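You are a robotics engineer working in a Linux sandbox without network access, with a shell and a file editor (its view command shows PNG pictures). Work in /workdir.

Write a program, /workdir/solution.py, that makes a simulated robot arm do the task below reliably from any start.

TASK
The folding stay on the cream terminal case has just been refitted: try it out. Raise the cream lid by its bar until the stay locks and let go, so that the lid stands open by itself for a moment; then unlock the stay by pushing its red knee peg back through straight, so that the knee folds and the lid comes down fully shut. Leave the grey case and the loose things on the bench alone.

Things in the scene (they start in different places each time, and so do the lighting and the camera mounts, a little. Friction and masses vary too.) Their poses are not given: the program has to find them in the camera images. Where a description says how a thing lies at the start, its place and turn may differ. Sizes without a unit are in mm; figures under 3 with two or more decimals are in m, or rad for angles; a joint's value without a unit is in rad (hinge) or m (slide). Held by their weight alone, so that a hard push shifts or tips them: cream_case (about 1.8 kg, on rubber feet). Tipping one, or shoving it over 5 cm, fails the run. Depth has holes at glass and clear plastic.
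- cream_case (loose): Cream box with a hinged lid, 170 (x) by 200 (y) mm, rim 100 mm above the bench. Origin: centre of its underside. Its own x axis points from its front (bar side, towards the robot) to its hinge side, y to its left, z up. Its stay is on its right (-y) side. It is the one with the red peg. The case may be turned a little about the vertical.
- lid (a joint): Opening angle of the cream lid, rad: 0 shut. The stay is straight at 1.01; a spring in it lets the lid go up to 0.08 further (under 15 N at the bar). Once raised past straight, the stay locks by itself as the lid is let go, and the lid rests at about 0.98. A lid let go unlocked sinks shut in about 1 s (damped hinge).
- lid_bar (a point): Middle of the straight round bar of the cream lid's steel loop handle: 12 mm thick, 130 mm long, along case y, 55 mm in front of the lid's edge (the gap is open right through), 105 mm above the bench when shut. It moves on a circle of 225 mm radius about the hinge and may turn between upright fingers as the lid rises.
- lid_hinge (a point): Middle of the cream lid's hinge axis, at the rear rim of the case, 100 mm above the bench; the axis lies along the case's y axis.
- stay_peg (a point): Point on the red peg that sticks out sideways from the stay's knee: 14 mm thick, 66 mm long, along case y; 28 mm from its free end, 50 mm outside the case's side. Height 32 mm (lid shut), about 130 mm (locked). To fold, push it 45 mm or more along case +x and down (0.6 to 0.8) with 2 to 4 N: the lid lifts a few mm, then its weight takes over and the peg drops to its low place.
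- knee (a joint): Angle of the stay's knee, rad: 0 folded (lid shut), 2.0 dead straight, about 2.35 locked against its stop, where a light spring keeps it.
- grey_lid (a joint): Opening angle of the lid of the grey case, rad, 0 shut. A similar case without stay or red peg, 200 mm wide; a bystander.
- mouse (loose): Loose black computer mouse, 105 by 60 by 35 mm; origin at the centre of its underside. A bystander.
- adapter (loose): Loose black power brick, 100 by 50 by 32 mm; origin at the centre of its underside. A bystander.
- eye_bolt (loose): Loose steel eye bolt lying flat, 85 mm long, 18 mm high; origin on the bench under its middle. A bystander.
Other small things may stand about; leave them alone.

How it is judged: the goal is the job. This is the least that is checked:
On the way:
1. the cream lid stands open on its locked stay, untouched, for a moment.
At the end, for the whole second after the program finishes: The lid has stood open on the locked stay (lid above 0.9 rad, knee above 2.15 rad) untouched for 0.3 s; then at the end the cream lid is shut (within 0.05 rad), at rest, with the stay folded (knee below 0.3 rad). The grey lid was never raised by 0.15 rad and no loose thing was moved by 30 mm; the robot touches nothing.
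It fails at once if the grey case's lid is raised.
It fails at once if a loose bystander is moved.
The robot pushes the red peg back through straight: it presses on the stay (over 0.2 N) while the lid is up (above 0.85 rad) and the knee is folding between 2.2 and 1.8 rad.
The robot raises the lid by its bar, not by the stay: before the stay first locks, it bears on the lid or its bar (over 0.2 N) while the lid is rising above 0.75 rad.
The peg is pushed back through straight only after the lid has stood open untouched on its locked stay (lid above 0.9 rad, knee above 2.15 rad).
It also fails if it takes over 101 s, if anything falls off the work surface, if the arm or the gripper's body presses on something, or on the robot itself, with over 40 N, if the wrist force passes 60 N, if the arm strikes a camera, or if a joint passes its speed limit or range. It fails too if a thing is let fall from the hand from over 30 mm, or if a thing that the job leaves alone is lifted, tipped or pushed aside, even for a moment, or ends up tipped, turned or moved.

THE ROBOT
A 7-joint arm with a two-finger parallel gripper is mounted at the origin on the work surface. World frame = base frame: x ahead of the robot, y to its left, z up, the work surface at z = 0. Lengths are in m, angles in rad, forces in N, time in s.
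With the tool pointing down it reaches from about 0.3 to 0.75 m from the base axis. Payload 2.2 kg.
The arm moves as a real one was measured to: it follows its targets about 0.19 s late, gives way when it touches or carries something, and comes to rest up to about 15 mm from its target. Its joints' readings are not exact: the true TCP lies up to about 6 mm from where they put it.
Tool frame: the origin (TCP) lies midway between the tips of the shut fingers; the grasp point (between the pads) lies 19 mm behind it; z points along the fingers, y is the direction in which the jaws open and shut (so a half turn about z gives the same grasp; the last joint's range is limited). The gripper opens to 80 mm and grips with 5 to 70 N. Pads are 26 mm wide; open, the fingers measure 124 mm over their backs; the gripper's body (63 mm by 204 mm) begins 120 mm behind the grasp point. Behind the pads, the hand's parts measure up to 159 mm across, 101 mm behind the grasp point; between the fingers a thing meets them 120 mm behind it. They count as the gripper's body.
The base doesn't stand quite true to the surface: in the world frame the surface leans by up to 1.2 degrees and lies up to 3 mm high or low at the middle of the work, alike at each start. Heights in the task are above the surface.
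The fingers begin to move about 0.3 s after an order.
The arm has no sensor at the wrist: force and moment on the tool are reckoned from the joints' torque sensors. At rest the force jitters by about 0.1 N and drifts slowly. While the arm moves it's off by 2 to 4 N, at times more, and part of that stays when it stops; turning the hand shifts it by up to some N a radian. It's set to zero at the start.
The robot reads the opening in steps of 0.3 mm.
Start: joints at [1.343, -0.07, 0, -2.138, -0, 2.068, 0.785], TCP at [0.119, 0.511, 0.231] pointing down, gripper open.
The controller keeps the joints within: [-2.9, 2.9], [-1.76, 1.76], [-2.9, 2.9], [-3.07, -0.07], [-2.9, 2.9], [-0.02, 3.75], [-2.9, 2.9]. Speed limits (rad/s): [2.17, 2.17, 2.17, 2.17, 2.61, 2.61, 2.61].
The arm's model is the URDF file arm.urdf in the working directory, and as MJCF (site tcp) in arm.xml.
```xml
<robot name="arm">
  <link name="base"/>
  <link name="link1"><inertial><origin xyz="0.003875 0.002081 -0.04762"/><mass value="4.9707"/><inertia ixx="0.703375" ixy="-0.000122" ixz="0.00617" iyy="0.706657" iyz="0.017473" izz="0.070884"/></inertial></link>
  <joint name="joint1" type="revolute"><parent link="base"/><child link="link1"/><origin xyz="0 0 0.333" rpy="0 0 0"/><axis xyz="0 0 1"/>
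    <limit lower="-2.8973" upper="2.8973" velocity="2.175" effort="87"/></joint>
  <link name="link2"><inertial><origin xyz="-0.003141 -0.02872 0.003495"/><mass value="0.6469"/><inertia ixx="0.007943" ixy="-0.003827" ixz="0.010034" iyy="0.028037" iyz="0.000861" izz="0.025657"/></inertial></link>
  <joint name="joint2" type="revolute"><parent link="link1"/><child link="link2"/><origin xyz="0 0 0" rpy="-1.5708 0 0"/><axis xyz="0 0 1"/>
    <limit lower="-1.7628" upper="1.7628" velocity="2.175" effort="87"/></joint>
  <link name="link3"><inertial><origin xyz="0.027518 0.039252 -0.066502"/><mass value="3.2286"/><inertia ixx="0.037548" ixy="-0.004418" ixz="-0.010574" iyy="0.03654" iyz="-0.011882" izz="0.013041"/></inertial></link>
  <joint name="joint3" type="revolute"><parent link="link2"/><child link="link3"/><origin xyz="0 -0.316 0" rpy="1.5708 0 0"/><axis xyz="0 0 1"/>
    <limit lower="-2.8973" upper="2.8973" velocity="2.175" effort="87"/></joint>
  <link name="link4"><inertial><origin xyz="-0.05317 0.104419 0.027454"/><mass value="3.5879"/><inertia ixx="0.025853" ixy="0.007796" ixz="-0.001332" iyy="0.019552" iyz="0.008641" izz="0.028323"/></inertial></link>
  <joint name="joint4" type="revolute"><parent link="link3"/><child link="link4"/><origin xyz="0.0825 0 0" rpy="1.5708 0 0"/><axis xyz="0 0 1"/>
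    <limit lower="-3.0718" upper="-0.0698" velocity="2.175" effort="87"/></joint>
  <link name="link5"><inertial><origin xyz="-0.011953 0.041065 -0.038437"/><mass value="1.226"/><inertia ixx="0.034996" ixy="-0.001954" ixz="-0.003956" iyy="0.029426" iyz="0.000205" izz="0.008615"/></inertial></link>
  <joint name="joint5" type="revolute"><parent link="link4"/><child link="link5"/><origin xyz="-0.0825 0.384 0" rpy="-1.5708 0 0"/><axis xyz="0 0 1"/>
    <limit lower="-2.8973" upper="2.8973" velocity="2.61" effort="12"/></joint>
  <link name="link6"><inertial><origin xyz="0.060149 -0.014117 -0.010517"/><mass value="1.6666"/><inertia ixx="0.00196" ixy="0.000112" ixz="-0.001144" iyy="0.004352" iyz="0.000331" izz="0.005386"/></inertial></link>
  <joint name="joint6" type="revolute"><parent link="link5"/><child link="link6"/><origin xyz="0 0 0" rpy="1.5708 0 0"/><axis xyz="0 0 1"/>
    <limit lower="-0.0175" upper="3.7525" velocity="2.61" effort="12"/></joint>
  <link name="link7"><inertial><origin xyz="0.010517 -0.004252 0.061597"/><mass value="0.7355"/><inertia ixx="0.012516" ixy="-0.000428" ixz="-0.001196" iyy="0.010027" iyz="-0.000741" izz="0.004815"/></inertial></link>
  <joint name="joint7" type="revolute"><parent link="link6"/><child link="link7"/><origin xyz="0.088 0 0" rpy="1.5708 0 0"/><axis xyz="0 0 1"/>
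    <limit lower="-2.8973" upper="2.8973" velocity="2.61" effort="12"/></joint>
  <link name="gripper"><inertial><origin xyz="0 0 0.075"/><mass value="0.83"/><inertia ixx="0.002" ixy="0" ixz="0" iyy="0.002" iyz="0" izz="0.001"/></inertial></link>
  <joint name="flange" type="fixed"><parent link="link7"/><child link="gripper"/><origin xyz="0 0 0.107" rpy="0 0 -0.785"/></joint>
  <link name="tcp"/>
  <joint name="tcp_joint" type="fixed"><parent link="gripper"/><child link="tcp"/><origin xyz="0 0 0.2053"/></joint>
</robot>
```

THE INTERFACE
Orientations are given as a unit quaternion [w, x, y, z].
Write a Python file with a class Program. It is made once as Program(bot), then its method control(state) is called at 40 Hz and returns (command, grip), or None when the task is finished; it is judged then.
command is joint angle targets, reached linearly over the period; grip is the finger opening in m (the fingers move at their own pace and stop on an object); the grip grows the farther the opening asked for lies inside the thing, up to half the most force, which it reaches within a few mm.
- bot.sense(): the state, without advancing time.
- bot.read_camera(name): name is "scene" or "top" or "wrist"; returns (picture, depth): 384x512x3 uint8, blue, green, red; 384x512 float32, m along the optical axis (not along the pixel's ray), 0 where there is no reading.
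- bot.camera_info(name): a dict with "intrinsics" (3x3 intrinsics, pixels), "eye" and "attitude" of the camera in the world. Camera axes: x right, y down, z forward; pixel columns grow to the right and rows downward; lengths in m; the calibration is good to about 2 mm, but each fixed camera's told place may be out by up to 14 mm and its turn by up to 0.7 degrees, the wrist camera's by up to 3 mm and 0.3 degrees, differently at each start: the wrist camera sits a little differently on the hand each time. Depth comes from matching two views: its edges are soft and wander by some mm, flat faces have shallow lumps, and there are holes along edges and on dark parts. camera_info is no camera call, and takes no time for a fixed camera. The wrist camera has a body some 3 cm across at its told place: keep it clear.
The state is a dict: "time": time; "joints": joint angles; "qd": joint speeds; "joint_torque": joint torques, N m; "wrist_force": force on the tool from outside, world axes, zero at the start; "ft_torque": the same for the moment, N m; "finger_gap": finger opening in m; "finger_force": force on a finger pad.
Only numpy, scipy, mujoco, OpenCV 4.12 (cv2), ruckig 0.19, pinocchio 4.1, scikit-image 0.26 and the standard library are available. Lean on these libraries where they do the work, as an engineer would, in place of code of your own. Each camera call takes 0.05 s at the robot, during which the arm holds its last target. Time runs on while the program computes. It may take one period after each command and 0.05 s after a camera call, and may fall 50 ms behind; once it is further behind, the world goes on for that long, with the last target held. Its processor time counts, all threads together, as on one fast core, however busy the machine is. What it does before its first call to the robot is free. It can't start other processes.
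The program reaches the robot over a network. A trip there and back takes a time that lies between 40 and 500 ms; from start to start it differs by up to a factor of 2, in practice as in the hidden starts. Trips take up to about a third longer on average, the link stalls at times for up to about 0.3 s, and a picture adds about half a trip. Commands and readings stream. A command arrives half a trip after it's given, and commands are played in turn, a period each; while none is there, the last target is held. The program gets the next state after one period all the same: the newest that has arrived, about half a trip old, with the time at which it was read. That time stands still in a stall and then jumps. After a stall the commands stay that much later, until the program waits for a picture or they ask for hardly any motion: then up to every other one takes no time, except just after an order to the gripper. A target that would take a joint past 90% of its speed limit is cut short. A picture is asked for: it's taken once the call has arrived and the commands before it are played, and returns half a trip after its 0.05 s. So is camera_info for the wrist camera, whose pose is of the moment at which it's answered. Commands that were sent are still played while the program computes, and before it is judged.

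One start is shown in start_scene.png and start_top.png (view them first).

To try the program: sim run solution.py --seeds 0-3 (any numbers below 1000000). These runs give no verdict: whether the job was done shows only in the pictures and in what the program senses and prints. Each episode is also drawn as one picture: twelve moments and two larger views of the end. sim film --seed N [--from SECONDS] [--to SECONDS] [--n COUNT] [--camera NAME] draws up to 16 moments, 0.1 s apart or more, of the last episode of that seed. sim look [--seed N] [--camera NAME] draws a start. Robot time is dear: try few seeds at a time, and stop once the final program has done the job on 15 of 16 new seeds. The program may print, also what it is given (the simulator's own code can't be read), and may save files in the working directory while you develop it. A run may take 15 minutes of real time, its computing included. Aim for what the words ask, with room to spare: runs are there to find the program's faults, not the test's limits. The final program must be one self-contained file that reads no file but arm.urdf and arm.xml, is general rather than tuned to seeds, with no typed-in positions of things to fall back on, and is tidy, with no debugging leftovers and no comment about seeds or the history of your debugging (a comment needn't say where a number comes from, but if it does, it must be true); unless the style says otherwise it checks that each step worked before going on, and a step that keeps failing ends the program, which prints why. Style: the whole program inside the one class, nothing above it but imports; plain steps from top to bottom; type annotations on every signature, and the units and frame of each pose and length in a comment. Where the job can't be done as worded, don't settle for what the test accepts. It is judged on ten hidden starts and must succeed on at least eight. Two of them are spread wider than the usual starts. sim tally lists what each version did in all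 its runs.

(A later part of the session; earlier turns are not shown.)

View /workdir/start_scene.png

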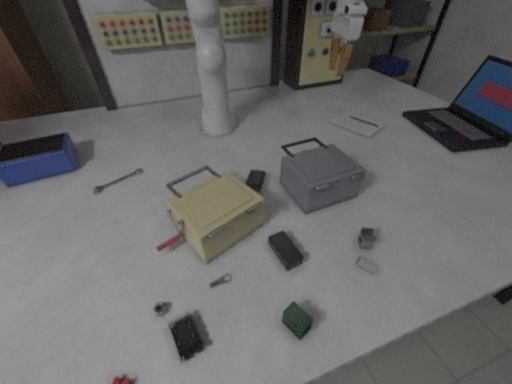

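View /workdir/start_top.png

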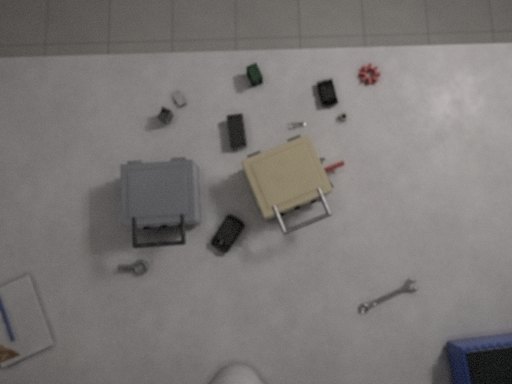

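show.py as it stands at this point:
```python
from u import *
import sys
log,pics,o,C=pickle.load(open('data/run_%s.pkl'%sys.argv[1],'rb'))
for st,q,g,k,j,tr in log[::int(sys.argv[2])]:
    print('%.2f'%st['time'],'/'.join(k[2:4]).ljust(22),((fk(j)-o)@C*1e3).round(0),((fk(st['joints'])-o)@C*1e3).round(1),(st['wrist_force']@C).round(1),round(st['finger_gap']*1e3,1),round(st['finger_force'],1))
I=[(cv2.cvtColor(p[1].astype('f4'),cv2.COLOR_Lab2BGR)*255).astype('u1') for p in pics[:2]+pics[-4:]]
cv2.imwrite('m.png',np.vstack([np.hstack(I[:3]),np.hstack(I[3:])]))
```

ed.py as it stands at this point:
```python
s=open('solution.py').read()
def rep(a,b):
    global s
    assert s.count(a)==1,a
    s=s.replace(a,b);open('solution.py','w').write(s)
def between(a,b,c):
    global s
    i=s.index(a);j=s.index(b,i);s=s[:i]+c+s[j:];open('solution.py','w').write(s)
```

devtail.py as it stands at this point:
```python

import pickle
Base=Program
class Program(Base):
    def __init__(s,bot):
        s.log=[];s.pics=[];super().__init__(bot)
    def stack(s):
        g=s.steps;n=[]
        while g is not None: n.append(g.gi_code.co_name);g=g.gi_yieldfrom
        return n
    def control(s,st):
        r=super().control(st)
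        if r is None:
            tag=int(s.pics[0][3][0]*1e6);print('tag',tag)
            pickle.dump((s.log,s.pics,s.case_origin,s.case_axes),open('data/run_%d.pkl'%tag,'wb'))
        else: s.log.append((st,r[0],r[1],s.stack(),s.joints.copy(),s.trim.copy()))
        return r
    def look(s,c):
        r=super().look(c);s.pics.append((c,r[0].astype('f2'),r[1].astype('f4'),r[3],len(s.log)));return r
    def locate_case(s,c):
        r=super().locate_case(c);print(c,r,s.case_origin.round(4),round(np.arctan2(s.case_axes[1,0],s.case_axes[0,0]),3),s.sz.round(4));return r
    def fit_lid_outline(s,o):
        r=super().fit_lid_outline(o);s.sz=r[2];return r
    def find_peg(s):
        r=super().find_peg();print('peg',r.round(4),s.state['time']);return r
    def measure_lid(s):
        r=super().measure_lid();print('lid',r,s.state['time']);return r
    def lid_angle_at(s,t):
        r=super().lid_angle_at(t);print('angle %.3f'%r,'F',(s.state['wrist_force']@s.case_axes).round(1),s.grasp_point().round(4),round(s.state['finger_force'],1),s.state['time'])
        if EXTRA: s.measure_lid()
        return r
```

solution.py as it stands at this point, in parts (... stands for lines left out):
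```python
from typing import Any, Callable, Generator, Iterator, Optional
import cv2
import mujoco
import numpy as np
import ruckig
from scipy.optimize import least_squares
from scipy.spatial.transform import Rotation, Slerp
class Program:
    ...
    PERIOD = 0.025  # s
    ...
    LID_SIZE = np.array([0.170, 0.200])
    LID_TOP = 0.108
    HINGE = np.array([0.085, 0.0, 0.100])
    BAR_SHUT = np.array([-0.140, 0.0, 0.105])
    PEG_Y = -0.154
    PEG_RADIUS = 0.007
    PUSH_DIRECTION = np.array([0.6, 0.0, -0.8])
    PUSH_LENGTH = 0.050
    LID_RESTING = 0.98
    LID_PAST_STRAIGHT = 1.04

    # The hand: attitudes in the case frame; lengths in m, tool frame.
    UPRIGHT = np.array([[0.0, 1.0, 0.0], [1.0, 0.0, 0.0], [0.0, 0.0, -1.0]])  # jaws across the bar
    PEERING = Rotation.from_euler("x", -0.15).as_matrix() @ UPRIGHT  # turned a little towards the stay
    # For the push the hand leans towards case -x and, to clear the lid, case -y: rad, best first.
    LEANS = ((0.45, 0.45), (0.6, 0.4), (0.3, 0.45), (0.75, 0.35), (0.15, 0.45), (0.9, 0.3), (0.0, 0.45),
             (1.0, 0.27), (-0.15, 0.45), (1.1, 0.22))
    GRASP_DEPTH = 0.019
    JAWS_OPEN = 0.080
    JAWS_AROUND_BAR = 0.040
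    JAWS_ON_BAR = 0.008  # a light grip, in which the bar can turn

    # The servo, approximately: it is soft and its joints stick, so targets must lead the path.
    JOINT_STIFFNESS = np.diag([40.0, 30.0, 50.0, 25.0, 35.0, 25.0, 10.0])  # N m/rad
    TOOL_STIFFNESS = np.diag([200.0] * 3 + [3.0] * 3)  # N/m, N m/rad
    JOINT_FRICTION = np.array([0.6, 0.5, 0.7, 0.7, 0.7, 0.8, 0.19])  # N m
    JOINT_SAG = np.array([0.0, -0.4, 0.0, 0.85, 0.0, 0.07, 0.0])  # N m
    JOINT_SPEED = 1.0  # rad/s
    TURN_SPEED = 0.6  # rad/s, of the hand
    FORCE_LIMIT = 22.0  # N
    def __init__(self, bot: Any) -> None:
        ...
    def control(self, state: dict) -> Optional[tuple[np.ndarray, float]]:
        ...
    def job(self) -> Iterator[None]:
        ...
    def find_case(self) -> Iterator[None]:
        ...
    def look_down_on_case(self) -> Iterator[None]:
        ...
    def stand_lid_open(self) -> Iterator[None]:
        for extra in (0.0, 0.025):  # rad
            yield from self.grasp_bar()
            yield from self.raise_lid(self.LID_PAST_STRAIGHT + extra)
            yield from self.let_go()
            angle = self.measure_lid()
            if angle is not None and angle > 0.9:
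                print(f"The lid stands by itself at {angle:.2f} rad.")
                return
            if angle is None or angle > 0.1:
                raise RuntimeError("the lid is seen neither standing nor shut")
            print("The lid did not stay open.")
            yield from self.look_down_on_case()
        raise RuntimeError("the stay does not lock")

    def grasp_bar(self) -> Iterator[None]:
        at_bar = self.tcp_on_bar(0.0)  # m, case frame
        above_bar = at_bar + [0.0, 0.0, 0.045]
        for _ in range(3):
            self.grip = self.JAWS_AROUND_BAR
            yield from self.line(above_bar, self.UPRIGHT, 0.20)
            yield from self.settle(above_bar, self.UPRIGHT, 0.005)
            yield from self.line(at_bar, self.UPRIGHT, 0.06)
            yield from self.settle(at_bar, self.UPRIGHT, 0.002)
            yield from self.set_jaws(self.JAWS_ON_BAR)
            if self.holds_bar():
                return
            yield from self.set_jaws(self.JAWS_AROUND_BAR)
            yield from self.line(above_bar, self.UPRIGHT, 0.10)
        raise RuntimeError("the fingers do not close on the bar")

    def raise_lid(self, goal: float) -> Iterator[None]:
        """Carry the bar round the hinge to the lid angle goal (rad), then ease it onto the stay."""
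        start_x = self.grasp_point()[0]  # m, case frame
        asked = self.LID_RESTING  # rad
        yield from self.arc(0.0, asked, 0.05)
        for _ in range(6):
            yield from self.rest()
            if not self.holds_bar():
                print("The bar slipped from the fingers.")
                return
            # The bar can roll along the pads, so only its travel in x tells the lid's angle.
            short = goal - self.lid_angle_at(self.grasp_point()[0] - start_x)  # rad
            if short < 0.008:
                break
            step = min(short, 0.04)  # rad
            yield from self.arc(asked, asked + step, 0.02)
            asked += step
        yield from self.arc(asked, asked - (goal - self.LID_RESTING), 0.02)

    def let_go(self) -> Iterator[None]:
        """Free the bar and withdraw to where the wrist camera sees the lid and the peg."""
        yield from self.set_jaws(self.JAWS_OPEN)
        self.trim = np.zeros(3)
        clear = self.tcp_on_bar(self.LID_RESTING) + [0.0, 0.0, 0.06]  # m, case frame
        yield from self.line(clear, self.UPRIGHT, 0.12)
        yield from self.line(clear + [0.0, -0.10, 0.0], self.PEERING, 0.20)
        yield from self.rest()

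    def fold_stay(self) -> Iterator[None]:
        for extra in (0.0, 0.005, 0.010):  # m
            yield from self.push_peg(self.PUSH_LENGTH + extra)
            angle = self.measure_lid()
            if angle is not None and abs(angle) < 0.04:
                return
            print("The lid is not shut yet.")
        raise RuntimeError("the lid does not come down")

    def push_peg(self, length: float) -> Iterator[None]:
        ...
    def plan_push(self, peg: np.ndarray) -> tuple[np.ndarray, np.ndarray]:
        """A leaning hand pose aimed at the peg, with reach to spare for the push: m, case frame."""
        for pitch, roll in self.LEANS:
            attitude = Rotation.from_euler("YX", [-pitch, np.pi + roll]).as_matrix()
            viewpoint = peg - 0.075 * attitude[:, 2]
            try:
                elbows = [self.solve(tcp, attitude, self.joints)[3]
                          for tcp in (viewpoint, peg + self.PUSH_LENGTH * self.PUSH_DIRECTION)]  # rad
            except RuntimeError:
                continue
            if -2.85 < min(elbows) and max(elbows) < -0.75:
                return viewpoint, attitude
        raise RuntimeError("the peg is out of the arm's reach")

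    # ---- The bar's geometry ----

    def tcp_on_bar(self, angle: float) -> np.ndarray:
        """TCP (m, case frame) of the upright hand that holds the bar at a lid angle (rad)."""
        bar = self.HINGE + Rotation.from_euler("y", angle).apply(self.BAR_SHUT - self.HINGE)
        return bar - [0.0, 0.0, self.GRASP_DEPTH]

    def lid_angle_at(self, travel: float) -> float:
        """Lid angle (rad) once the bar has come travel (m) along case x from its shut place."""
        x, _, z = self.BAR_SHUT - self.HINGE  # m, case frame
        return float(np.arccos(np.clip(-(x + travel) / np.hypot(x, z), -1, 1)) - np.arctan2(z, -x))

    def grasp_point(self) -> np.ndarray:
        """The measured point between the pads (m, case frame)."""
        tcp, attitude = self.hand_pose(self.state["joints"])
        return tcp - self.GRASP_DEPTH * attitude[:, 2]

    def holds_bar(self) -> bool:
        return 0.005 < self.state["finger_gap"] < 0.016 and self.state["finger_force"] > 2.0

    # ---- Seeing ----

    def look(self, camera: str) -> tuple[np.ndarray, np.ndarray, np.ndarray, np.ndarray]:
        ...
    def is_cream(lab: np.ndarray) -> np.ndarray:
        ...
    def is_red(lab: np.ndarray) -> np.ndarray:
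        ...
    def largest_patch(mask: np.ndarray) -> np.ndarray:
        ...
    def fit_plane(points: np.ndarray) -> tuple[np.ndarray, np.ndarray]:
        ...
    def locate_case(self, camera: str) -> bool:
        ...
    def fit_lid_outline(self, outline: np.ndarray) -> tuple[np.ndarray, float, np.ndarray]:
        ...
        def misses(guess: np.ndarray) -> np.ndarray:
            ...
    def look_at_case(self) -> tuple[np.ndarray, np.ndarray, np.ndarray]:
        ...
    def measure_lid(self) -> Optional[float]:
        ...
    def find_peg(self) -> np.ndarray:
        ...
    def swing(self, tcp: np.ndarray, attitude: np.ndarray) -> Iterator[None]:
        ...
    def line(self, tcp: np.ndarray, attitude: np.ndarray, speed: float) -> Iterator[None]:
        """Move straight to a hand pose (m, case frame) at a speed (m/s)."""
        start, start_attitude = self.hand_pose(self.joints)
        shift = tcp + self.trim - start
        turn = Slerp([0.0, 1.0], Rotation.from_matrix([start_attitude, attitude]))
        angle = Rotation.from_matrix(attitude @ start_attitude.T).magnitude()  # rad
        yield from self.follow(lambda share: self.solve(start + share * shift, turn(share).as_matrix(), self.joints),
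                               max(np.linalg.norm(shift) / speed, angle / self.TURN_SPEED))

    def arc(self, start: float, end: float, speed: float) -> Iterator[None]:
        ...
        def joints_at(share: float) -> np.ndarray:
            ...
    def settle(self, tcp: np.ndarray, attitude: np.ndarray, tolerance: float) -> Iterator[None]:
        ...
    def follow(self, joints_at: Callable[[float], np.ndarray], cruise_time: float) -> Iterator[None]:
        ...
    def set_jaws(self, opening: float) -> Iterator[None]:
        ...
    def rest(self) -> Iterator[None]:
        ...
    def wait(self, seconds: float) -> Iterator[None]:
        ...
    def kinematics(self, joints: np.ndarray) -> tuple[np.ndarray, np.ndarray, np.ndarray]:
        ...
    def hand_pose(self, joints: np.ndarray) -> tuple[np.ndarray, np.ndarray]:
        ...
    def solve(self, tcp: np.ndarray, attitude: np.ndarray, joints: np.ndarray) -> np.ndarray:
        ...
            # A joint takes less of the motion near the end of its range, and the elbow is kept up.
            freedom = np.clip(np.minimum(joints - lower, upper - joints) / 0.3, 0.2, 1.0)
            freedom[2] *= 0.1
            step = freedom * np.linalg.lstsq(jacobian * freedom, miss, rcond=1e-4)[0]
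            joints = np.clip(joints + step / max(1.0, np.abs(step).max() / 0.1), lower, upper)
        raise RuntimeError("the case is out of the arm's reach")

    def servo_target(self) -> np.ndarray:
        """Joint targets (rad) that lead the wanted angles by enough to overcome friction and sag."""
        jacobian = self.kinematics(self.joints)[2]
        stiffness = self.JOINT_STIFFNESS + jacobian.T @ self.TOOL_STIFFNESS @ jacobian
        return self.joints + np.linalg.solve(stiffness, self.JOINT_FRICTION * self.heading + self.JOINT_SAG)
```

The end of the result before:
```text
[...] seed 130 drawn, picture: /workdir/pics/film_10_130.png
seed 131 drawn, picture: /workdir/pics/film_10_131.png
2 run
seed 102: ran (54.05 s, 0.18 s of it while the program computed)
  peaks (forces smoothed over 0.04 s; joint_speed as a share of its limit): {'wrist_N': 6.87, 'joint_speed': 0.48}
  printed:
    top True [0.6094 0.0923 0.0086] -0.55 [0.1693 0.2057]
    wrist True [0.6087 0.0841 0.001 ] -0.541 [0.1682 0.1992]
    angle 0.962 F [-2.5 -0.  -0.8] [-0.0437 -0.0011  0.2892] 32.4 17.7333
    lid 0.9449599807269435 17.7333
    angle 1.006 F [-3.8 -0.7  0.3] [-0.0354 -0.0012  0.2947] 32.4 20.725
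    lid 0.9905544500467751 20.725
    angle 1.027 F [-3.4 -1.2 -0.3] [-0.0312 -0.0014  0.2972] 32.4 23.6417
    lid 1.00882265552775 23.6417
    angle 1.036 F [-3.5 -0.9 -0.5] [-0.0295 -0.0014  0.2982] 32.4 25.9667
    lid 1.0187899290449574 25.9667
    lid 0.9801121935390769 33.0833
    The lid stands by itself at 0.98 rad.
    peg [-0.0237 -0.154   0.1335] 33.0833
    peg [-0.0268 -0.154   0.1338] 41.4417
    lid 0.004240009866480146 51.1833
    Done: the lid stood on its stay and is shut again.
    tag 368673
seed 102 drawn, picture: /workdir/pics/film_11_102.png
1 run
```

```bash
cd /workdir; python3 show.py 369969 8 | awk '$1>6'; sim film --seed 130 --from 39.5 --to 44 --n 12 --camera wrist; sim tally
```

View /workdir/m.png

```text
6.07 grasp_bar/line         [-131.   -2.  155.] [-88.9 -14.8 249.7] [-0.   1.1  1.5] 40.0 0.0
6.24 grasp_bar/line         [-138.   -0.  136.] [-102.   -11.3  216.2] [-2.2 -1.1  1.4] 40.0 0.0
6.47 grasp_bar/line         [-140.   -0.  131.] [-119.4   -7.2  173.7] [-0.5 -0.9  1.7] 40.0 0.0
6.64 grasp_bar/settle       [-140.   -0.  131.] [-132.    -5.   147.4] [-0.8  0.8  1.7] 40.0 0.0
7.17 grasp_bar/line         [-140.   -0.  131.] [-140.8   -3.   128.7] [-0.5  0.3  1.4] 40.0 0.0
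7.38 grasp_bar/line         [-140.   -0.  128.] [-140.7   -3.   128.8] [-0.8  0.2  1.3] 40.0 0.0
7.56 grasp_bar/line         [-140.   -0.  121.] [-140.7   -3.   128.8] [-0.8 -0.1  1.4] 40.0 0.0
7.74 grasp_bar/line         [-140.   -0.  109.] [-140.6   -3.   128.8] [-0.7 -0.2  0.9] 40.0 0.0
7.97 grasp_bar/line         [-140.   -0.   98.] [-140.9   -3.   126.3] [-1.   0.1  2.8] 40.0 0.0
8.14 grasp_bar/line         [-140.   -0.   89.] [-141.3   -3.1  120. ] [ 0.7 -1.7  1.9] 40.0 0.0
8.38 grasp_bar/line         [-140.   -0.   86.] [-141.6   -3.4  106.2] [-1.1 -0.3  2.2] 40.0 0.0
8.57 grasp_bar/settle       [-140.   -0.   86.] [-141.7   -3.7   95. ] [-0.1  0.7  1.9] 40.0 0.0
9.11 grasp_bar/settle       [-140.    0.   86.] [-141.2   -3.9   85.1] [ 0.6 -0.   2. ] 40.0 0.0
9.30 grasp_bar/settle       [-139.    3.   87.] [-141.2   -3.9   85.1] [ 0.4 -0.2  2. ] 40.0 0.0
9.51 grasp_bar/settle       [-139.    3.   87.] [-141.1   -3.9   85.1] [0.5 0.1 1.9] 40.0 0.0
10.03 grasp_bar/set_jaws     [-139.    3.   87.] [-138.9    0.3   86.8] [-0.6 -0.6  2.1] 40.0 0.0
10.23 grasp_bar/set_jaws     [-139.    3.   87.] [-139.     0.3   86.7] [-0.7 -0.3  1.8] 40.0 0.0
10.44 grasp_bar/set_jaws     [-139.    3.   87.] [-139.     0.3   86.7] [-0.9 -0.3  2. ] 40.0 0.0
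10.64 grasp_bar/set_jaws     [-139.    3.   87.] [-139.     0.3   86.7] [-0.9 -0.4  1.9] 33.9 0.0
10.82 grasp_bar/set_jaws     [-139.    3.   87.] [-142.2    0.3   85.8] [-9.7  1.   7.3] 16.0 4.0
11.33 raise_lid/arc          [-139.    3.   87.] [-145.5    0.4   85.5] [-7.3 -0.2  4.7] 8.8 32.4
11.56 raise_lid/arc          [-139.    3.   90.] [-145.5    0.4   85.5] [-7.2 -0.1  4.6] 8.8 32.4
11.75 raise_lid/arc          [-139.    3.   96.] [-145.5    0.4   85.5] [-7.2 -0.2  4.6] 8.8 32.4
11.93 raise_lid/arc          [-138.    3.  106.] [-145.7    0.4   85.7] [-3.2 -0.4 -1.6] 8.8 32.5
12.13 raise_lid/arc          [-136.    3.  116.] [-145.6    0.5   86.6] [-3.3 -1.5 -1.2] 8.8 32.5
12.34 raise_lid/arc          [-135.    3.  126.] [-145.5    0.5   90.7] [-3.4 -3.7 -1.5] 8.8 32.5
12.56 raise_lid/arc          [-133.    3.  136.] [-144.9    0.5  100.4] [-3.7 -2.3 -2.9] 8.8 32.5
12.75 raise_lid/arc          [-130.    3.  145.] [-143.7    0.4  110.5] [-3.5 -2.8 -2.4] 8.8 32.5
12.95 raise_lid/arc          [-127.    3.  155.] [-142.1    0.3  120.6] [-3.5 -2.3 -1.8] 8.8 32.4
13.16 raise_lid/arc          [-123.    3.  164.] [-140.1    0.1  130.7] [-2.9 -4.  -2.6] 8.8 32.4
13.35 raise_lid/arc          [-120.    3.  173.] [-137.8    0.   140.1] [-2.6 -3.  -2.3] 8.8 32.4
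13.56 raise_lid/arc          [-115.    3.  182.] [-134.7   -0.1  150.4] [-5.  -2.2 -1.6] 8.8 32.4
13.75 raise_lid/arc          [-111.    3.  191.] [-131.6   -0.3  159.7] [-4.2 -2.1 -0.2] 8.8 32.4
13.94 raise_lid/arc          [-106.    3.  200.] [-128.    -0.4  168.9] [-4.  -2.4 -1.2] 8.8 32.4
14.15 raise_lid/arc          [-100.    3.  208.] [-123.8   -0.5  178.4] [-3.9 -2.5 -1.8] 8.8 32.4
14.36 raise_lid/arc          [-94.   3. 216.] [-119.    -0.7  188.2] [-2.9 -2.1 -0.5] 8.8 32.4
14.54 raise_lid/arc          [-88.   3. 224.] [-114.3   -0.8  196.7] [-2.8 -1.1 -1.8] 8.8 32.4
14.75 raise_lid/arc          [-82.   3. 232.] [-108.7   -0.9  205.6] [-3.  -0.6 -0.7] 8.8 32.4
14.95 raise_lid/arc          [-75.   3. 239.] [-103.1   -1.   214. ] [-4.  -0.8 -2.1] 8.8 32.4
15.13 raise_lid/arc          [-68.   3. 246.] [-97.6  -1.2 221.5] [-2.1 -0.3 -1.8] 8.8 32.4
15.35 raise_lid/arc          [-60.   3. 253.] [-90.7  -1.3 230.1] [-3.1 -1.6 -1.1] 8.8 32.4
15.53 raise_lid/arc          [-53.   3. 259.] [-84.9  -1.5 236.8] [-2.4 -1.4 -1.1] 8.8 32.4
15.73 raise_lid/arc          [-45.   3. 265.] [-77.5  -1.6 244.5] [-2.9 -0.3  0.8] 8.8 32.4
15.94 raise_lid/arc          [-38.   3. 269.] [-69.8  -1.8 252. ] [-4.1 -0.7 -0.7] 8.8 32.4
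16.15 raise_lid/arc          [-36.   3. 271.] [-61.6  -2.  258.9] [-4.4 -1.1 -0.4] 8.8 32.4
16.32 raise_lid/rest         [-35.   3. 271.] [-54.7  -2.1 264.3] [-3.  -0.6  2.2] 8.8 32.4
16.89 raise_lid/rest         [-35.   3. 271.] [-44.   -2.4 272.1] [-4.1 -0.3  1.9] 8.8 32.4
17.88 raise_lid/arc          [-35.   3. 272.] [-43.7  -2.4 272.3] [-3.4 -0.7  2.2] 8.8 32.4
18.09 raise_lid/arc          [-33.   3. 273.] [-43.7  -2.4 272.3] [-3.5 -0.7  2.2] 8.8 32.4
18.28 raise_lid/arc          [-30.   3. 274.] [-43.7  -2.4 272.3] [-3.4 -0.4  2.3] 8.8 32.4
18.48 raise_lid/arc          [-28.   3. 276.] [-43.3  -2.4 272.6] [-4.1 -0.8  2.1] 8.8 32.4
18.66 raise_lid/arc          [-28.   3. 276.] [-41.9  -2.4 273.5] [-4.4 -0.6  1.9] 8.8 32.4
18.89 raise_lid/rest         [-28.   3. 276.] [-38.8  -2.5 275.5] [-4.9 -0.9  2.1] 8.8 32.4
20.22 raise_lid/arc          [-28.   3. 276.] [-36.8  -2.5 276.7] [-5.1 -0.   0.6] 8.8 32.4
20.43 raise_lid/arc          [-27.   3. 277.] [-36.8  -2.5 276.7] [-5.2 -0.1  0.6] 8.8 32.4
20.62 raise_lid/arc          [-24.   3. 278.] [-36.9  -2.5 276.7] [-5.2 -0.1  0.8] 8.8 32.4
20.82 raise_lid/arc          [-22.   3. 279.] [-36.8  -2.5 276.7] [-5.2 -0.1  0.6] 8.8 32.4
21.03 raise_lid/arc          [-21.   3. 280.] [-36.2  -2.5 277.1] [-5.9 -0.9  1.1] 8.8 32.4
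21.23 raise_lid/rest         [-21.   3. 280.] [-34.5  -2.5 278.1] [-4.9 -0.7  1.1] 8.8 32.4
22.52 raise_lid/arc          [-20.   3. 280.] [-32.8  -2.5 279.1] [-5.2 -0.4  0.7] 8.8 32.4
22.72 raise_lid/arc          [-18.   3. 281.] [-32.8  -2.5 279.1] [-5.  -0.3  0.4] 8.8 32.4
22.95 raise_lid/rest         [-18.   3. 281.] [-32.7  -2.5 279.2] [-5.1 -0.4  0.1] 8.8 32.4
24.31 raise_lid/arc          [-19.   3. 281.] [-31.   -2.5 280.2] [-5.5 -1.2  1.3] 8.8 32.4
24.50 raise_lid/arc          [-19.   3. 281.] [-31.   -2.6 280.2] [-5.6 -1.4  1.2] 8.8 32.4
24.71 raise_lid/arc          [-22.   3. 279.] [-31.   -2.6 280.2] [-5.5 -1.2  1.3] 8.8 32.4
24.90 raise_lid/arc          [-25.   3. 277.] [-31.   -2.6 280.2] [-5.3 -1.1  1.5] 8.8 32.4
25.10 raise_lid/arc          [-28.   3. 276.] [-31.4  -2.6 279.8] [-5.6 -0.1  2.9] 8.8 32.4
25.27 raise_lid/arc          [-30.   3. 275.] [-32.7  -2.6 279.1] [-4.3  1.4  3. ] 8.8 32.4
25.50 raise_lid/arc          [-30.   3. 274.] [-35.3  -2.6 277.6] [-5.   0.1  3.8] 8.8 32.4
25.70 let_go/set_jaws        [-30.   3. 274.] [-37.3  -2.5 276.3] [-5.2  1.2  3.7] 8.8 32.4
25.91 let_go/set_jaws        [-30.   3. 274.] [-38.5  -2.5 275.6] [-4.   0.7  3.4] 8.8 32.4
26.10 let_go/set_jaws        [-30.   3. 274.] [-38.7  -2.5 275.5] [-4.7  0.3  3.2] 8.8 32.4
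26.29 let_go/set_jaws        [-30.   3. 274.] [-37.3  -2.4 275.9] [-2.2  0.2 -0.1] 16.6 0.5
26.50 let_go/set_jaws        [-30.   3. 274.] [-32.2  -2.2 275.9] [-0.5 -0.4  0.2] 36.8 0.0
27.02 let_go/line            [-30.   3. 276.] [-31.5  -2.2 276.1] [-0.5  0.3  0.5] 79.8 0.0
27.22 let_go/line            [-31.   3. 285.] [-31.6  -2.2 276.1] [-0.2  0.4  0.6] 80.1 0.0
27.40 let_go/line            [-33.   1. 304.] [-31.6  -2.2 276.1] [-0.3  0.4  0.4] 80.1 0.0
27.61 let_go/line            [-35.   0. 322.] [-31.7  -2.1 280. ] [-1.8  0.8  0.9] 80.1 0.0
27.78 let_go/line            [-36.   0. 330.] [-30.8  -1.9 290.4] [-0.4 -1.2  1.1] 80.1 0.0
28.02 let_go/line            [-36.  -0. 331.] [-31.9  -1.7 309.7] [-0.9 -0.3  0.6] 80.1 0.0
28.18 let_go/line            [-36.  -9. 331.] [-33.5  -1.6 324.6] [-0.9 -0.8  0.3] 80.1 0.0
28.41 let_go/line            [-36. -34. 331.] [-34.4  -1.9 333.2] [-0.3  0.2  1.2] 80.1 0.0
28.60 let_go/line            [-36. -68. 331.] [-34.8  -2.8 333.2] [-0.4  1.4  1.8] 80.1 0.0
28.77 let_go/line            [-36. -92. 331.] [-34.5 -12.3 333.2] [1.  1.8 0.3] 80.1 0.0
29.00 let_go/line            [ -36. -100.  331.] [-35.1 -44.4 332.2] [-0.3  2.2  1.4] 80.1 0.0
29.22 let_go/rest            [ -36. -100.  331.] [-34.9 -80.1 329.9] [0.  1.6 0.3] 80.1 0.0
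31.42 push_peg/set_jaws      [ -36. -100.  331.] [ -35.4 -100.7  329.4] [-1.5  0.6  2.3] 80.1 0.0
31.62 push_peg/set_jaws      [ -36. -100.  331.] [ -35.4 -100.7  329.4] [-1.5  0.5  2.5] 80.1 0.0
31.82 push_peg/set_jaws      [ -36. -100.  331.] [ -35.4 -100.7  329.4] [-1.5  0.6  2.4] 80.1 0.0
32.01 push_peg/set_jaws      [ -36. -100.  331.] [ -35.4 -100.7  329.4] [-1.3  0.5  2.5] 78.5 0.0
32.22 push_peg/set_jaws      [ -36. -100.  331.] [ -35.4 -100.7  329.4] [-1.5  0.5  2.5] 59.3 0.0
32.70 push_peg/line          [ -36. -100.  331.] [ -35.4 -100.7  329.4] [-1.5  0.5  2.5] 10.9 0.0
32.92 push_peg/line          [ -36. -101.  328.] [ -35.4 -100.7  329.4] [-1.3  0.2  2.3] 0.5 0.0
33.10 push_peg/line          [ -37. -105.  322.] [ -35.4 -100.7  329.4] [-1.1  0.2  2.3] 0.5 0.0
33.26 push_peg/line          [ -38. -111.  313.] [ -35.4 -101.2  329.4] [-1.1  1.   1.8] 0.5 0.0
33.51 push_peg/line          [ -40. -118.  303.] [ -37.  -105.1  325.8] [-0.  -0.2  0.5] 0.5 0.0
33.71 push_peg/line          [ -41. -124.  293.] [ -38.6 -109.4  320.3] [-0.  -0.1  1. ] 0.5 0.0
33.92 push_peg/line          [ -42. -130.  283.] [ -39.8 -114.9  310.5] [-0.6 -0.6  1.7] 0.5 0.0
34.10 push_peg/line          [ -43. -137.  273.] [ -40.7 -121.8  301.1] [-1.4 -0.2  0.5] 0.5 0.0
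34.33 push_peg/line          [ -45. -143.  263.] [ -41.9 -129.3  289.6] [-0.9 -0.1  1.1] 0.5 0.0
34.52 push_peg/line          [ -46. -150.  253.] [ -42.9 -135.5  280.3] [-1.  -0.7  0. ] 0.5 0.0
34.71 push_peg/line          [ -47. -156.  243.] [ -43.  -140.4  272.2] [-2.5  0.8  1.9] 0.5 0.0
34.92 push_peg/line          [ -48. -162.  233.] [ -43.3 -146.9  261.9] [-2.3 -1.   1.3] 0.5 0.0
35.11 push_peg/line          [ -50. -169.  223.] [ -44.2 -153.6  251.6] [-2.3 -0.9  0.1] 0.5 0.0
35.33 push_peg/line          [ -51. -175.  213.] [ -45.4 -160.5  240.2] [-1.4  0.9 -0.5] 0.5 0.0
35.52 push_peg/line          [ -52. -181.  203.] [ -46.8 -166.6  230.1] [-2.3  0.   2.2] 0.5 0.0
35.68 push_peg/line          [ -53. -185.  197.] [ -48.  -171.4  222. ] [-2.1 -0.4  1. ] 0.5 0.0
35.92 push_peg/line          [ -53. -187.  194.] [ -49.7 -178.4  210.1] [-2.7 -0.2  0.5] 0.5 0.0
36.12 push_peg/rest          [ -53. -187.  194.] [ -51.6 -184.3  200.1] [-1.8 -1.2  0.9] 0.5 0.0
36.67 push_peg/rest          [ -53. -187.  194.] [ -54.3 -189.5  189.3] [-1.4 -0.5  0.3] 0.5 0.0
37.67 push_peg/line          [ -53. -186.  194.] [ -54.1 -189.5  189.4] [-2.3 -0.2  0.4] 0.5 0.0
37.91 push_peg/line          [ -53. -184.  190.] [ -54.1 -189.5  189.4] [-2.3 -0.2  0.2] 0.5 0.0
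38.11 push_peg/line          [ -52. -178.  183.] [ -54.1 -189.5  189.4] [-2.4 -0.3  0.2] 0.5 0.0
38.29 push_peg/line          [ -51. -171.  173.] [ -54.4 -189.2  188.8] [-2.8 -0.6  1.1] 0.5 0.0
38.51 push_peg/line          [ -50. -164.  163.] [ -53.8 -183.8  185.2] [-2.8 -1.2 -0. ] 0.5 0.0
38.71 push_peg/line          [ -49. -158.  155.] [ -53.6 -176.8  178.6] [-2.3 -0.2  0.3] 0.5 0.0
38.90 push_peg/line          [ -49. -155.  150.] [ -53.2 -169.7  169.6] [-2.9 -0.4 -0. ] 0.5 0.0
39.07 push_peg/line          [ -49. -154.  149.] [ -52.5 -163.8  161.2] [-2.5 -1.7  0.7] 0.5 0.0
39.31 push_peg/settle        [ -49. -154.  149.] [ -51.6 -156.8  151.3] [-3.   0.1  1.9] 0.5 0.0
39.83 push_peg/line          [ -48. -154.  149.] [ -51.  -154.1  147.2] [-3.   0.2  0.4] 0.5 0.0
40.03 push_peg/line          [ -47. -154.  147.] [ -51.  -154.1  147.2] [-3.   0.2  0.3] 0.5 0.0
40.23 push_peg/line          [ -44. -154.  143.] [ -51.  -154.1  147.2] [-3.   0.   0.1] 0.5 0.0
40.42 push_peg/line          [ -41. -154.  138.] [ -51.  -154.1  147. ] [-2.8  0.1  0.2] 0.5 0.0
40.59 push_peg/line          [ -37. -154.  134.] [ -49.8 -153.9  145.9] [-3.5 -0.2 -0.3] 0.5 0.0
40.82 push_peg/line          [ -33. -154.  129.] [ -45.8 -153.8  141.8] [-3.5 -0.5 -0.3] 0.5 0.0
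41.03 push_peg/line          [ -30. -154.  124.] [ -41.9 -153.7  136. ] [-3.9  1.2 -0.1] 0.5 0.0
41.23 push_peg/line          [ -26. -154.  119.] [ -38.6 -153.7  132.6] [-3.6 -0.4  3.3] 0.5 0.8
41.43 push_peg/line          [ -23. -154.  114.] [ -35.  -153.7  129. ] [-4.3 -1.4  0.9] 0.5 0.6
41.60 push_peg/line          [ -19. -154.  110.] [ -31.4 -153.7  125. ] [-3.  -1.2  1. ] 0.5 0.4
41.79 push_peg/line          [ -15. -154.  105.] [ -27.7 -153.6  119.4] [-3.4 -1.1  0.5] 0.5 0.1
42.02 push_peg/line          [ -12. -154.  100.] [ -24.  -153.5  112. ] [-4.5  0.3  0.2] 0.5 0.0
42.22 push_peg/line          [  -9. -154.   96.] [ -20.6 -153.6  107.4] [-3.9 -0.1  0.1] 0.5 0.0
42.42 push_peg/line          [  -8. -154.   95.] [ -16.8 -153.5  102.6] [-2.5 -0.4  0.5] 0.5 0.0
42.62 push_peg/wait          [  -8. -154.   94.] [ -13.5 -153.5   98.2] [-2.9 -0.   0.4] 0.5 0.0
42.83 push_peg/wait          [  -8. -154.   94.] [ -10.8 -153.5   94.5] [-2.4 -0.   0.4] 0.5 0.0
43.02 push_peg/wait          [  -8. -154.   94.] [  -9.6 -153.7   93.1] [-2.1 -0.5  0.3] 0.5 0.0
43.23 push_peg/wait          [  -8. -154.   94.] [  -9.2 -153.8   93.3] [-2.3 -0.6  0.3] 0.5 0.0
43.42 push_peg/wait          [  -8. -154.   94.] [  -9.1 -153.8   93.3] [-2.  -0.5  0. ] 0.5 0.0
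43.62 push_peg/line          [  -8. -154.   94.] [  -9.1 -153.9   93.3] [-2.2 -0.5  0.1] 0.5 0.0
43.81 push_peg/line          [  -9. -155.   98.] [  -9.1 -153.8   93.3] [-2.2 -0.4  0.1] 0.5 0.0
44.02 push_peg/line          [ -15. -159.  110.] [  -9.1 -153.9   93.3] [-2.  -0.4  0.1] 0.5 0.0
44.22 push_peg/line          [ -24. -166.  130.] [  -9.1 -153.9   93.3] [-1.9 -0.4  0.1] 0.5 0.0
44.43 push_peg/line          [ -33. -172.  151.] [ -10.2 -158.2   98.2] [-3.2 -0.7 -1. ] 0.5 0.0
44.62 push_peg/line          [ -43. -179.  171.] [ -14.6 -165.5  112.8] [-2.2  1.6 -1.5] 0.5 0.0
44.82 push_peg/line          [ -50. -184.  187.] [ -22.4 -172.6  134.1] [-1.5  0.7  0.6] 0.5 0.0
45.02 push_peg/line          [ -53. -186.  194.] [ -32.4 -179.3  157. ] [-1.2  0.5 -1.5] 0.5 0.0
45.23 push_peg/rest          [ -53. -187.  194.] [ -42.4 -185.4  177.7] [-3.4 -0.1 -1.2] 0.5 0.0
45.77 push_peg/rest          [ -53. -187.  194.] [ -52.5 -189.7  194.9] [-2.5  0.6 -0.8] 0.5 0.0
picture: /workdir/pics/part_0_130.png
version 1, cap.py: 4 runs, on seeds 0-3; peak wrist force 0 N, highest fall 0 mm, largest shift of a thing to be left alone 0 mm
version 2, probe.py: 2 runs, on seeds 1-2; peak wrist force 1 N, highest fall 0 mm, largest shift of a thing to be left alone 0 mm
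version 3, dev.py: 1 runs, on seeds 1; peak wrist force 4 N, highest fall 0 mm, largest shift of a thing to be left alone 0 mm
version 4, dev.py: 4 runs, on seeds 102,115,130-131; peak wrist force 11 N, highest fall 0 mm, largest shift of a thing to be left alone 0 mm
The program as it stands hasn't run.
```

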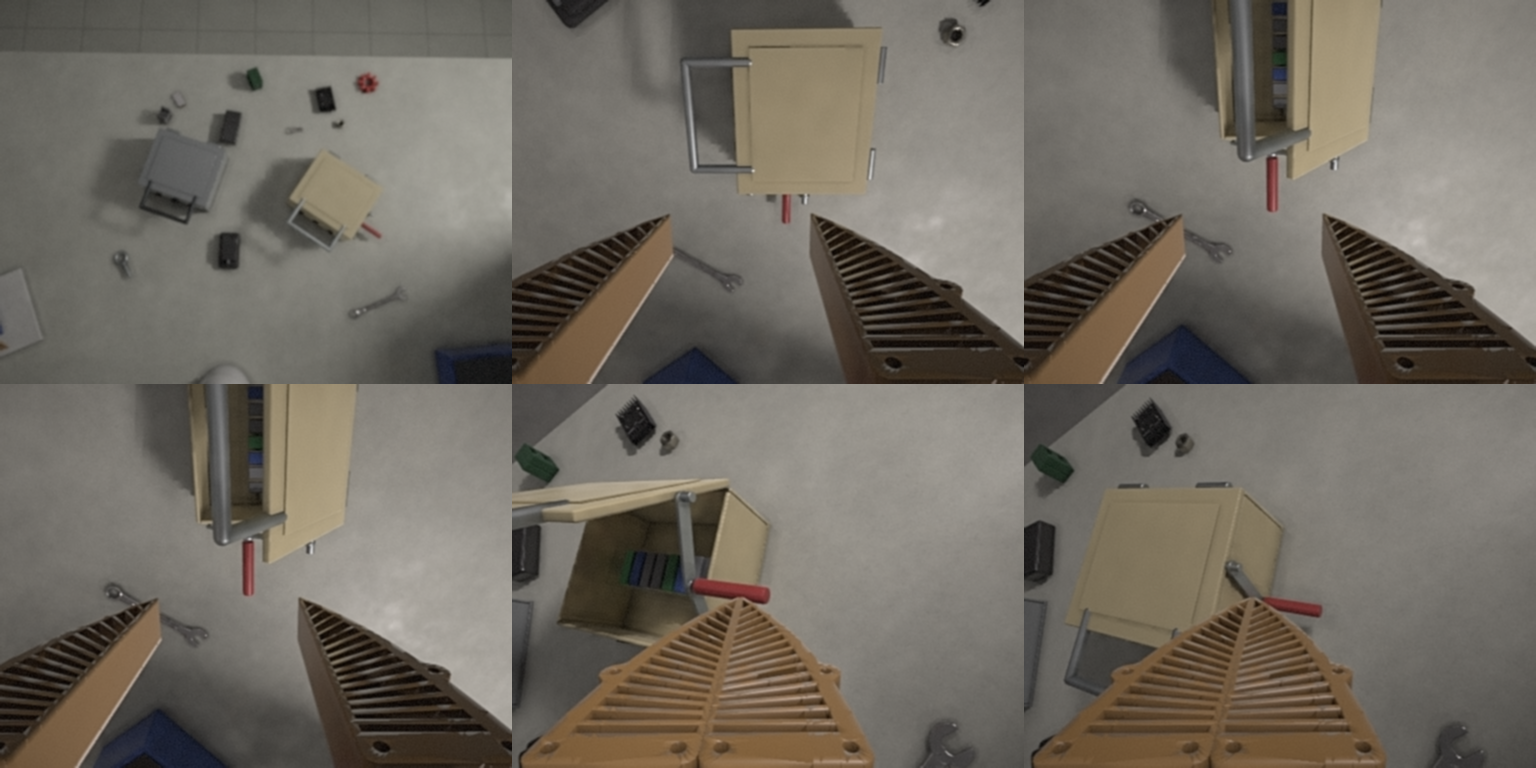

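```bash
cd /workdir; python3 - <<'E'
from ed import *
rep("JAWS_ON_BAR = 0.008 ","JAWS_ON_BAR = 0.0095 ")
rep("LID_PAST_STRAIGHT = 1.04","LID_PAST_STRAIGHT = 1.025")
rep("for extra in (0.0, 0.025):  # rad","for extra in (0.0, 0.02):  # rad")
rep('''            if self.holds_bar():
                return
''','''            if self.holds_bar():
                # Closing has drawn the hand onto the bar, which tells the case's x better than a picture.
                tcp, attitude = self.hand_pose(self.state["joints"])
                shift = (tcp - self.GRASP_DEPTH * attitude[:, 2] - self.BAR_SHUT)[0]  # m, case frame
                self.case_origin = self.case_origin + shift * self.case_axes[:, 0]
                yield from self.line(at_bar, self.UPRIGHT, 0.03)
                return
''')
between("    def raise_lid","    def let_go",'''    def raise_lid(self, goal: float) -> Iterator[None]:
        """Carry the bar round the hinge until the lid passes goal (rad), then ease it onto the stay."""
        asked = goal  # rad; the arm gives way under the load, so the lid stays below this
        yield from self.arc(0.0, asked, 0.05)
        for _ in range(5):
            yield from self.rest()
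            angle = self.measure_lid()
            if angle is None or not self.holds_bar():
                print("The lid is out of sight or the bar has slipped from the fingers.")
                return
            if angle > goal or asked > goal + 0.11:
                break
            step = min(goal - angle + 0.02, 0.05)  # rad
            yield from self.arc(asked, asked + step, 0.02)
            asked += step
        yield from self.arc(asked, self.LID_RESTING + 0.01, 0.02)

''')
between("    def lid_angle_at","    def holds_bar","")
rep("viewpoint = peg - 0.075 * attitude[:, 2]","viewpoint = peg - attitude @ [0.012, 0.0, 0.075]  # the peg shows just above the fingertips")
rep("    # ---- The bar's geometry ----","    # ---- The bar ----")
s=open('devtail.py').read()
s=s[:s.index("    def lid_angle_at")].replace("print('lid',r,s.state['time'])","print('lid',r,s.state['time'],(s.state['wrist_force']@s.case_axes).round(1),round(s.state['finger_force'],1))")
open('devtail.py','w').write(s)
E
python3 reach.py | awk '/FAIL/{print;next}{print $1,$2,$3,$(NF-3),$(NF-2),$(NF-1),$NF}' | sort -k4 | head -20
cat solution.py devtail.py > dev.py; for s in 130 129 116; do sim run dev.py --seeds $s; done
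```

```text
0.63 -0.34 0.6 FAIL 5 [-0.55  0.82 -0.03 -0.6  -0.03  1.53 -1.96]
0.47 0.23 -0.65 FAIL 6 [ 0.48 -0.32 -0.01 -2.12 -0.07  1.67  0.35]
0.65 -0.22 0.6 FAIL 6 [-0.4   0.55 -0.03 -1.05 -0.06  1.73 -1.8 ]
0.61 -0.31 0.6 FAIL 6 [-0.53  0.59 -0.03 -1.   -0.04  1.72 -1.94]
0.54 -0.34 0.6 FAIL 6 [-0.62  0.39 -0.04 -1.31 -0.03  1.84 -2.03]
0.63 -0.34 0.3 FAIL 6 [-0.62  0.87 -0.03 -0.53  0.03  1.48 -1.61]
0.61 -0.31 0.3 FAIL 6 [-0.73  0.95 -0.03 -0.49  0.24  1.38 -1.3 ]
0.57 -0.22 0.6 [0.028 0.087 0.026] 0.133
0.63 -0.34 0 [0.029 0.078 0.029] 0.148
0.65 -0.22 0.3 [0.029 0.078 0.029] 0.148
0.54 -0.34 0.3 [0.029 0.087 0.029] 0.142
0.5 0.33 -0.65 [0.03 0.051 0.025] 0.163
0.47 0.23 -0.3 [0.03 0.055 0.023] 0.167
0.53 0.07 -0.65 [0.03 0.055 0.023] 0.167
0.5 0.33 -0.3 [0.03 0.056 0.026] 0.163
0.47 0.23 0 [0.03 0.06 0.029] 0.158
0.5 0.33 0 [0.03 0.06 0.029] 0.158
0.53 0.07 -0.3 [0.03 0.06 0.029] 0.158
0.62 0.33 -0.65 [0.03 0.06 0.029] 0.158
0.47 0.23 0.3 [0.03 0.069 0.032] 0.151
seed 130: ran (48.5 s, 0.23 s of it while the program computed)
  peaks (forces smoothed over 0.04 s; joint_speed as a share of its limit): {'wrist_N': 9.91, 'joint_speed': 0.47}
  printed:
    top True [ 0.5398 -0.2916 -0.0076] -0.579 [0.17   0.1991]
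    wrist True [ 0.5477 -0.3087 -0.0019] -0.57 [0.1676 0.1981]
    lid 0.9880629153721894 17.7833 [-2.7 -0.6  1.7] 8.9
    lid 1.0216123273373778 20.3917 [-4.  -1.7  1. ] 9.0
    lid 1.0403147386538842 22.3667 [-4.7 -1.4  0.5] 9.0
    lid 0.9764292326942362 29.1833 [-0.8  1.3  1.2] 0.0
    The lid stands by itself at 0.98 rad.
    peg [-0.0185 -0.154   0.1331] 29.1833
    peg [-0.0287 -0.154   0.1287] 36.2333
    lid 0.004929753986161931 46.15 [-1.5  0.9  0.4] 0.0
    Done: the lid stood on its stay and is shut again.
    tag 369969
seed 130 drawn, picture: /workdir/pics/film_12_130.png
1 run
seed 129: ran (48.33 s, 0.21 s of it while the program computed)
  peaks (forces smoothed over 0.04 s; joint_speed as a share of its limit): {'wrist_N': 4.03, 'joint_speed': 0.39}
  printed:
    top True [ 0.5547 -0.2533  0.009 ] 0.237 [0.1664 0.1999]
    wrist True [ 0.568  -0.2666  0.0013] 0.236 [0.1661 0.1966]
    lid 0.9993858462204628 19.475 [-1.6 -3.   0.3] 9.0
    lid 1.0258678983706475 21.9833 [-0.7 -1.1 -1.2] 9.0
    lid 0.9838367154653541 28.6667 [3.1 0.  1. ] 0.0
    The lid stands by itself at 0.98 rad.
    peg [-0.0236 -0.154   0.1316] 28.6667
    peg [-0.0291 -0.154   0.1266] 35.6667
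    lid 0.010848974184232134 45.975 [-0.   0.6 -1.9] 0.0
    Done: the lid stood on its stay and is shut again.
    tag 390939
seed 129 drawn, picture: /workdir/pics/film_13_129.png
1 run
seed 116: ran (52.97 s, 0.23 s of it while the program computed)
  peaks (forces smoothed over 0.04 s; joint_speed as a share of its limit): {'wrist_N': 6.34, 'joint_speed': 0.38}
  printed:
    top True [ 0.5424  0.1807 -0.0032] 0.498 [0.1743 0.1997]
    wrist True [0.5567 0.1707 0.0077] 0.514 [0.1667 0.1973]
    lid 0.9985547545222124 18.7167 [-3.3 -3.1  1.9] 8.9
    lid 1.0241214032956139 21.7417 [-2.   0.2  0.7] 9.0
    lid 1.0385153155652926 24.1417 [-4.   1.6  0.5] 9.0
    lid 0.9827752448440087 31.5 [1.  1.9 1. ] 0.0
    The lid stands by itself at 0.98 rad.
    peg [-0.0222 -0.154   0.1316] 31.5
    peg [-0.0259 -0.154   0.1306] 39.6583
    lid 0.00854404502420741 50.2167 [-0.1 -0.3 -1.4] 0.0
    Done: the lid stood on its stay and is shut again.
    tag 395064
seed 116 drawn, picture: /workdir/pics/film_14_116.png
1 run
```

```bash
cd /workdir; python3 - <<'E'
from ed import *
between("            try:\n                elbows","        raise RuntimeError(\"the peg is out",'''            approach = self.straight_path(viewpoint, attitude)
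            poses = [approach(share) for share in np.linspace(0.1, 1.0, 10)]
            if self.can_reach(poses + [(peg + self.PUSH_LENGTH * self.PUSH_DIRECTION, attitude)]):
                return viewpoint, attitude
''')
between("        start, start_attitude = self.hand_pose(self.joints)","    def arc",'''        path = self.straight_path(tcp + self.trim, attitude)
        start, start_attitude = path(0.0)
        distance = np.linalg.norm(tcp + self.trim - start)  # m
        angle = Rotation.from_matrix(attitude @ start_attitude.T).magnitude()  # rad
        yield from self.follow(lambda share: self.solve(*path(share), self.joints),
                               max(distance / speed, angle / self.TURN_SPEED))

    def straight_path(self, tcp: np.ndarray, attitude: np.ndarray) -> Callable[[float], tuple[np.ndarray, np.ndarray]]:
        """Map a share 0..1 to the hand poses from the present one to the one given (m, case frame)."""
        start, start_attitude = self.hand_pose(self.joints)
        turn = Slerp([0.0, 1.0], Rotation.from_matrix([start_attitude, attitude]))
        return lambda share: (start + share * (tcp - start), turn(share).as_matrix())

''')
rep("    def servo_target",'''    def can_reach(self, poses: list[tuple[np.ndarray, np.ndarray]]) -> bool:
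        """Whether the hand can take these poses (m, case frame) in turn, the elbow well within its range."""
        joints = self.joints
        for tcp, attitude in poses:
            try:
                joints = self.solve(tcp, attitude, joints)
            except RuntimeError:
                return False
            if not -2.9 < joints[3] < -0.65:
                return False
        return True

    def servo_target''')
rep('''abs(angle) < 0.04:
''','''abs(angle) < 0.04:
                print(f"The lid is down, seen at {angle:.2f} rad.")
''')
E
python3 reach.py | awk '/FAIL/||/^0.6[1-3] -0.3/'
cat solution.py devtail.py > dev.py; cat >> dev.py <<'E'
    n1=n2=0
    def raise_lid(s,g):
        s.n1+=1
        if s.n1==1: yield from s.arc(0,.85,.05)
        else: yield from super().raise_lid(g)
    def push_peg(s,l):
        s.n2+=1
        yield from super().push_peg(l if s.n2>1 else -.005)
E
sim run dev.py --seeds 4
```

```text
0.61 -0.31 -0.65 [-0.81  0.39 -0.03 -2.02  1.03  2.5  -0.33] 0.85 pitch 0.45 [0.03  0.069 0.032] 0.151
0.61 -0.31 -0.3 [-0.86  0.64 -0.03 -1.6   0.8   2.17 -0.39] 0.85 pitch 0.45 [0.03  0.069 0.032] 0.151
0.61 -0.31 0 [-0.85  0.96 -0.03 -1.04  0.67  1.83 -0.42] 0.81 pitch 0.45 [0.03  0.069 0.032] 0.151
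0.61 -0.31 0.3 [-0.88  1.03 -0.03 -1.06  1.02  1.86 -0.99] 0.71 pitch 0.9 [0.028 0.087 0.026] 0.133
0.61 -0.31 0.6 FAIL 6 [-0.53  0.59 -0.03 -1.   -0.04  1.72 -1.94]
0.63 -0.34 -0.65 [-0.83  0.48 -0.03 -1.89  0.97  2.47 -0.28] 0.93 pitch 0.45 [0.03  0.069 0.032] 0.151
0.63 -0.34 -0.3 [-0.87  0.76 -0.03 -1.4   0.77  2.11 -0.33] 0.93 pitch 0.45 [0.03  0.069 0.032] 0.151
0.63 -0.34 0 [-0.88  0.99 -0.03 -1.03  0.79  1.92 -0.55] 0.65 pitch 0.6 [0.029 0.078 0.029] 0.148
0.63 -0.34 0.3 FAIL 6 [-0.57  0.7  -0.03 -0.81 -0.07  1.62 -1.68]
0.63 -0.34 0.6 FAIL 5 [-0.55  0.82 -0.03 -0.6  -0.03  1.53 -1.96]
0.54 -0.34 0.6 FAIL 6 [-0.62  0.39 -0.04 -1.31 -0.03  1.84 -2.03]
0.65 -0.22 0.6 FAIL 6 [-0.4   0.55 -0.03 -1.05 -0.06  1.73 -1.8 ]
0.47 0.23 -0.65 FAIL 6 [ 0.48 -0.32 -0.01 -2.12 -0.07  1.67  0.35]
seed 4: ran (83.6 s, 0.33 s of it while the program computed)
  peaks (forces smoothed over 0.04 s; joint_speed as a share of its limit): {'wrist_N': 7.93, 'joint_speed': 0.48}
  printed:
    top True [ 0.5742  0.12   -0.0094] -0.26 [0.1695 0.2051]
    wrist True [0.5906 0.1194 0.0029] -0.235 [0.1677 0.1989]
    lid 0.004001881214795415 20.625 [2.  2.7 0.6] 0.0
    The lid did not stay open.
    wrist True [0.5907 0.1192 0.0029] -0.234 [0.1677 0.1988]
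    lid 1.0001885365895944 37.5917 [-2.   1.8 -0.6] 8.9
    lid 1.0347225709981303 40.5667 [-2.8 -1.2  0. ] 9.0
    lid 1.0541388366246665 43.0833 [-2.1 -0.1 -0.2] 9.0
    lid 0.9757613608958822 50.6417 [ 1.9  2.1 -1.4] 0.0
    The lid stands by itself at 0.98 rad.
    peg [-0.02   -0.154   0.1331] 50.6417
    peg [-0.0251 -0.154   0.1315] 58.4167
    lid 0.9791896755121464 65.5583 [ 0.7  4.9 -1. ] 0.0
    The lid is not shut yet.
    peg [-0.0252 -0.154   0.1317] 65.5583
    peg [-0.0252 -0.154   0.1317] 71.2667
    lid -0.0004946969207196652 80.9167 [-0.3  3.6 -1.5] 0.0
    The lid is down, seen at -0.00 rad.
    Done: the lid stood on its stay and is shut again.
    tag 354562
seed 4 drawn, picture: /workdir/pics/film_15_4.png
1 run
```

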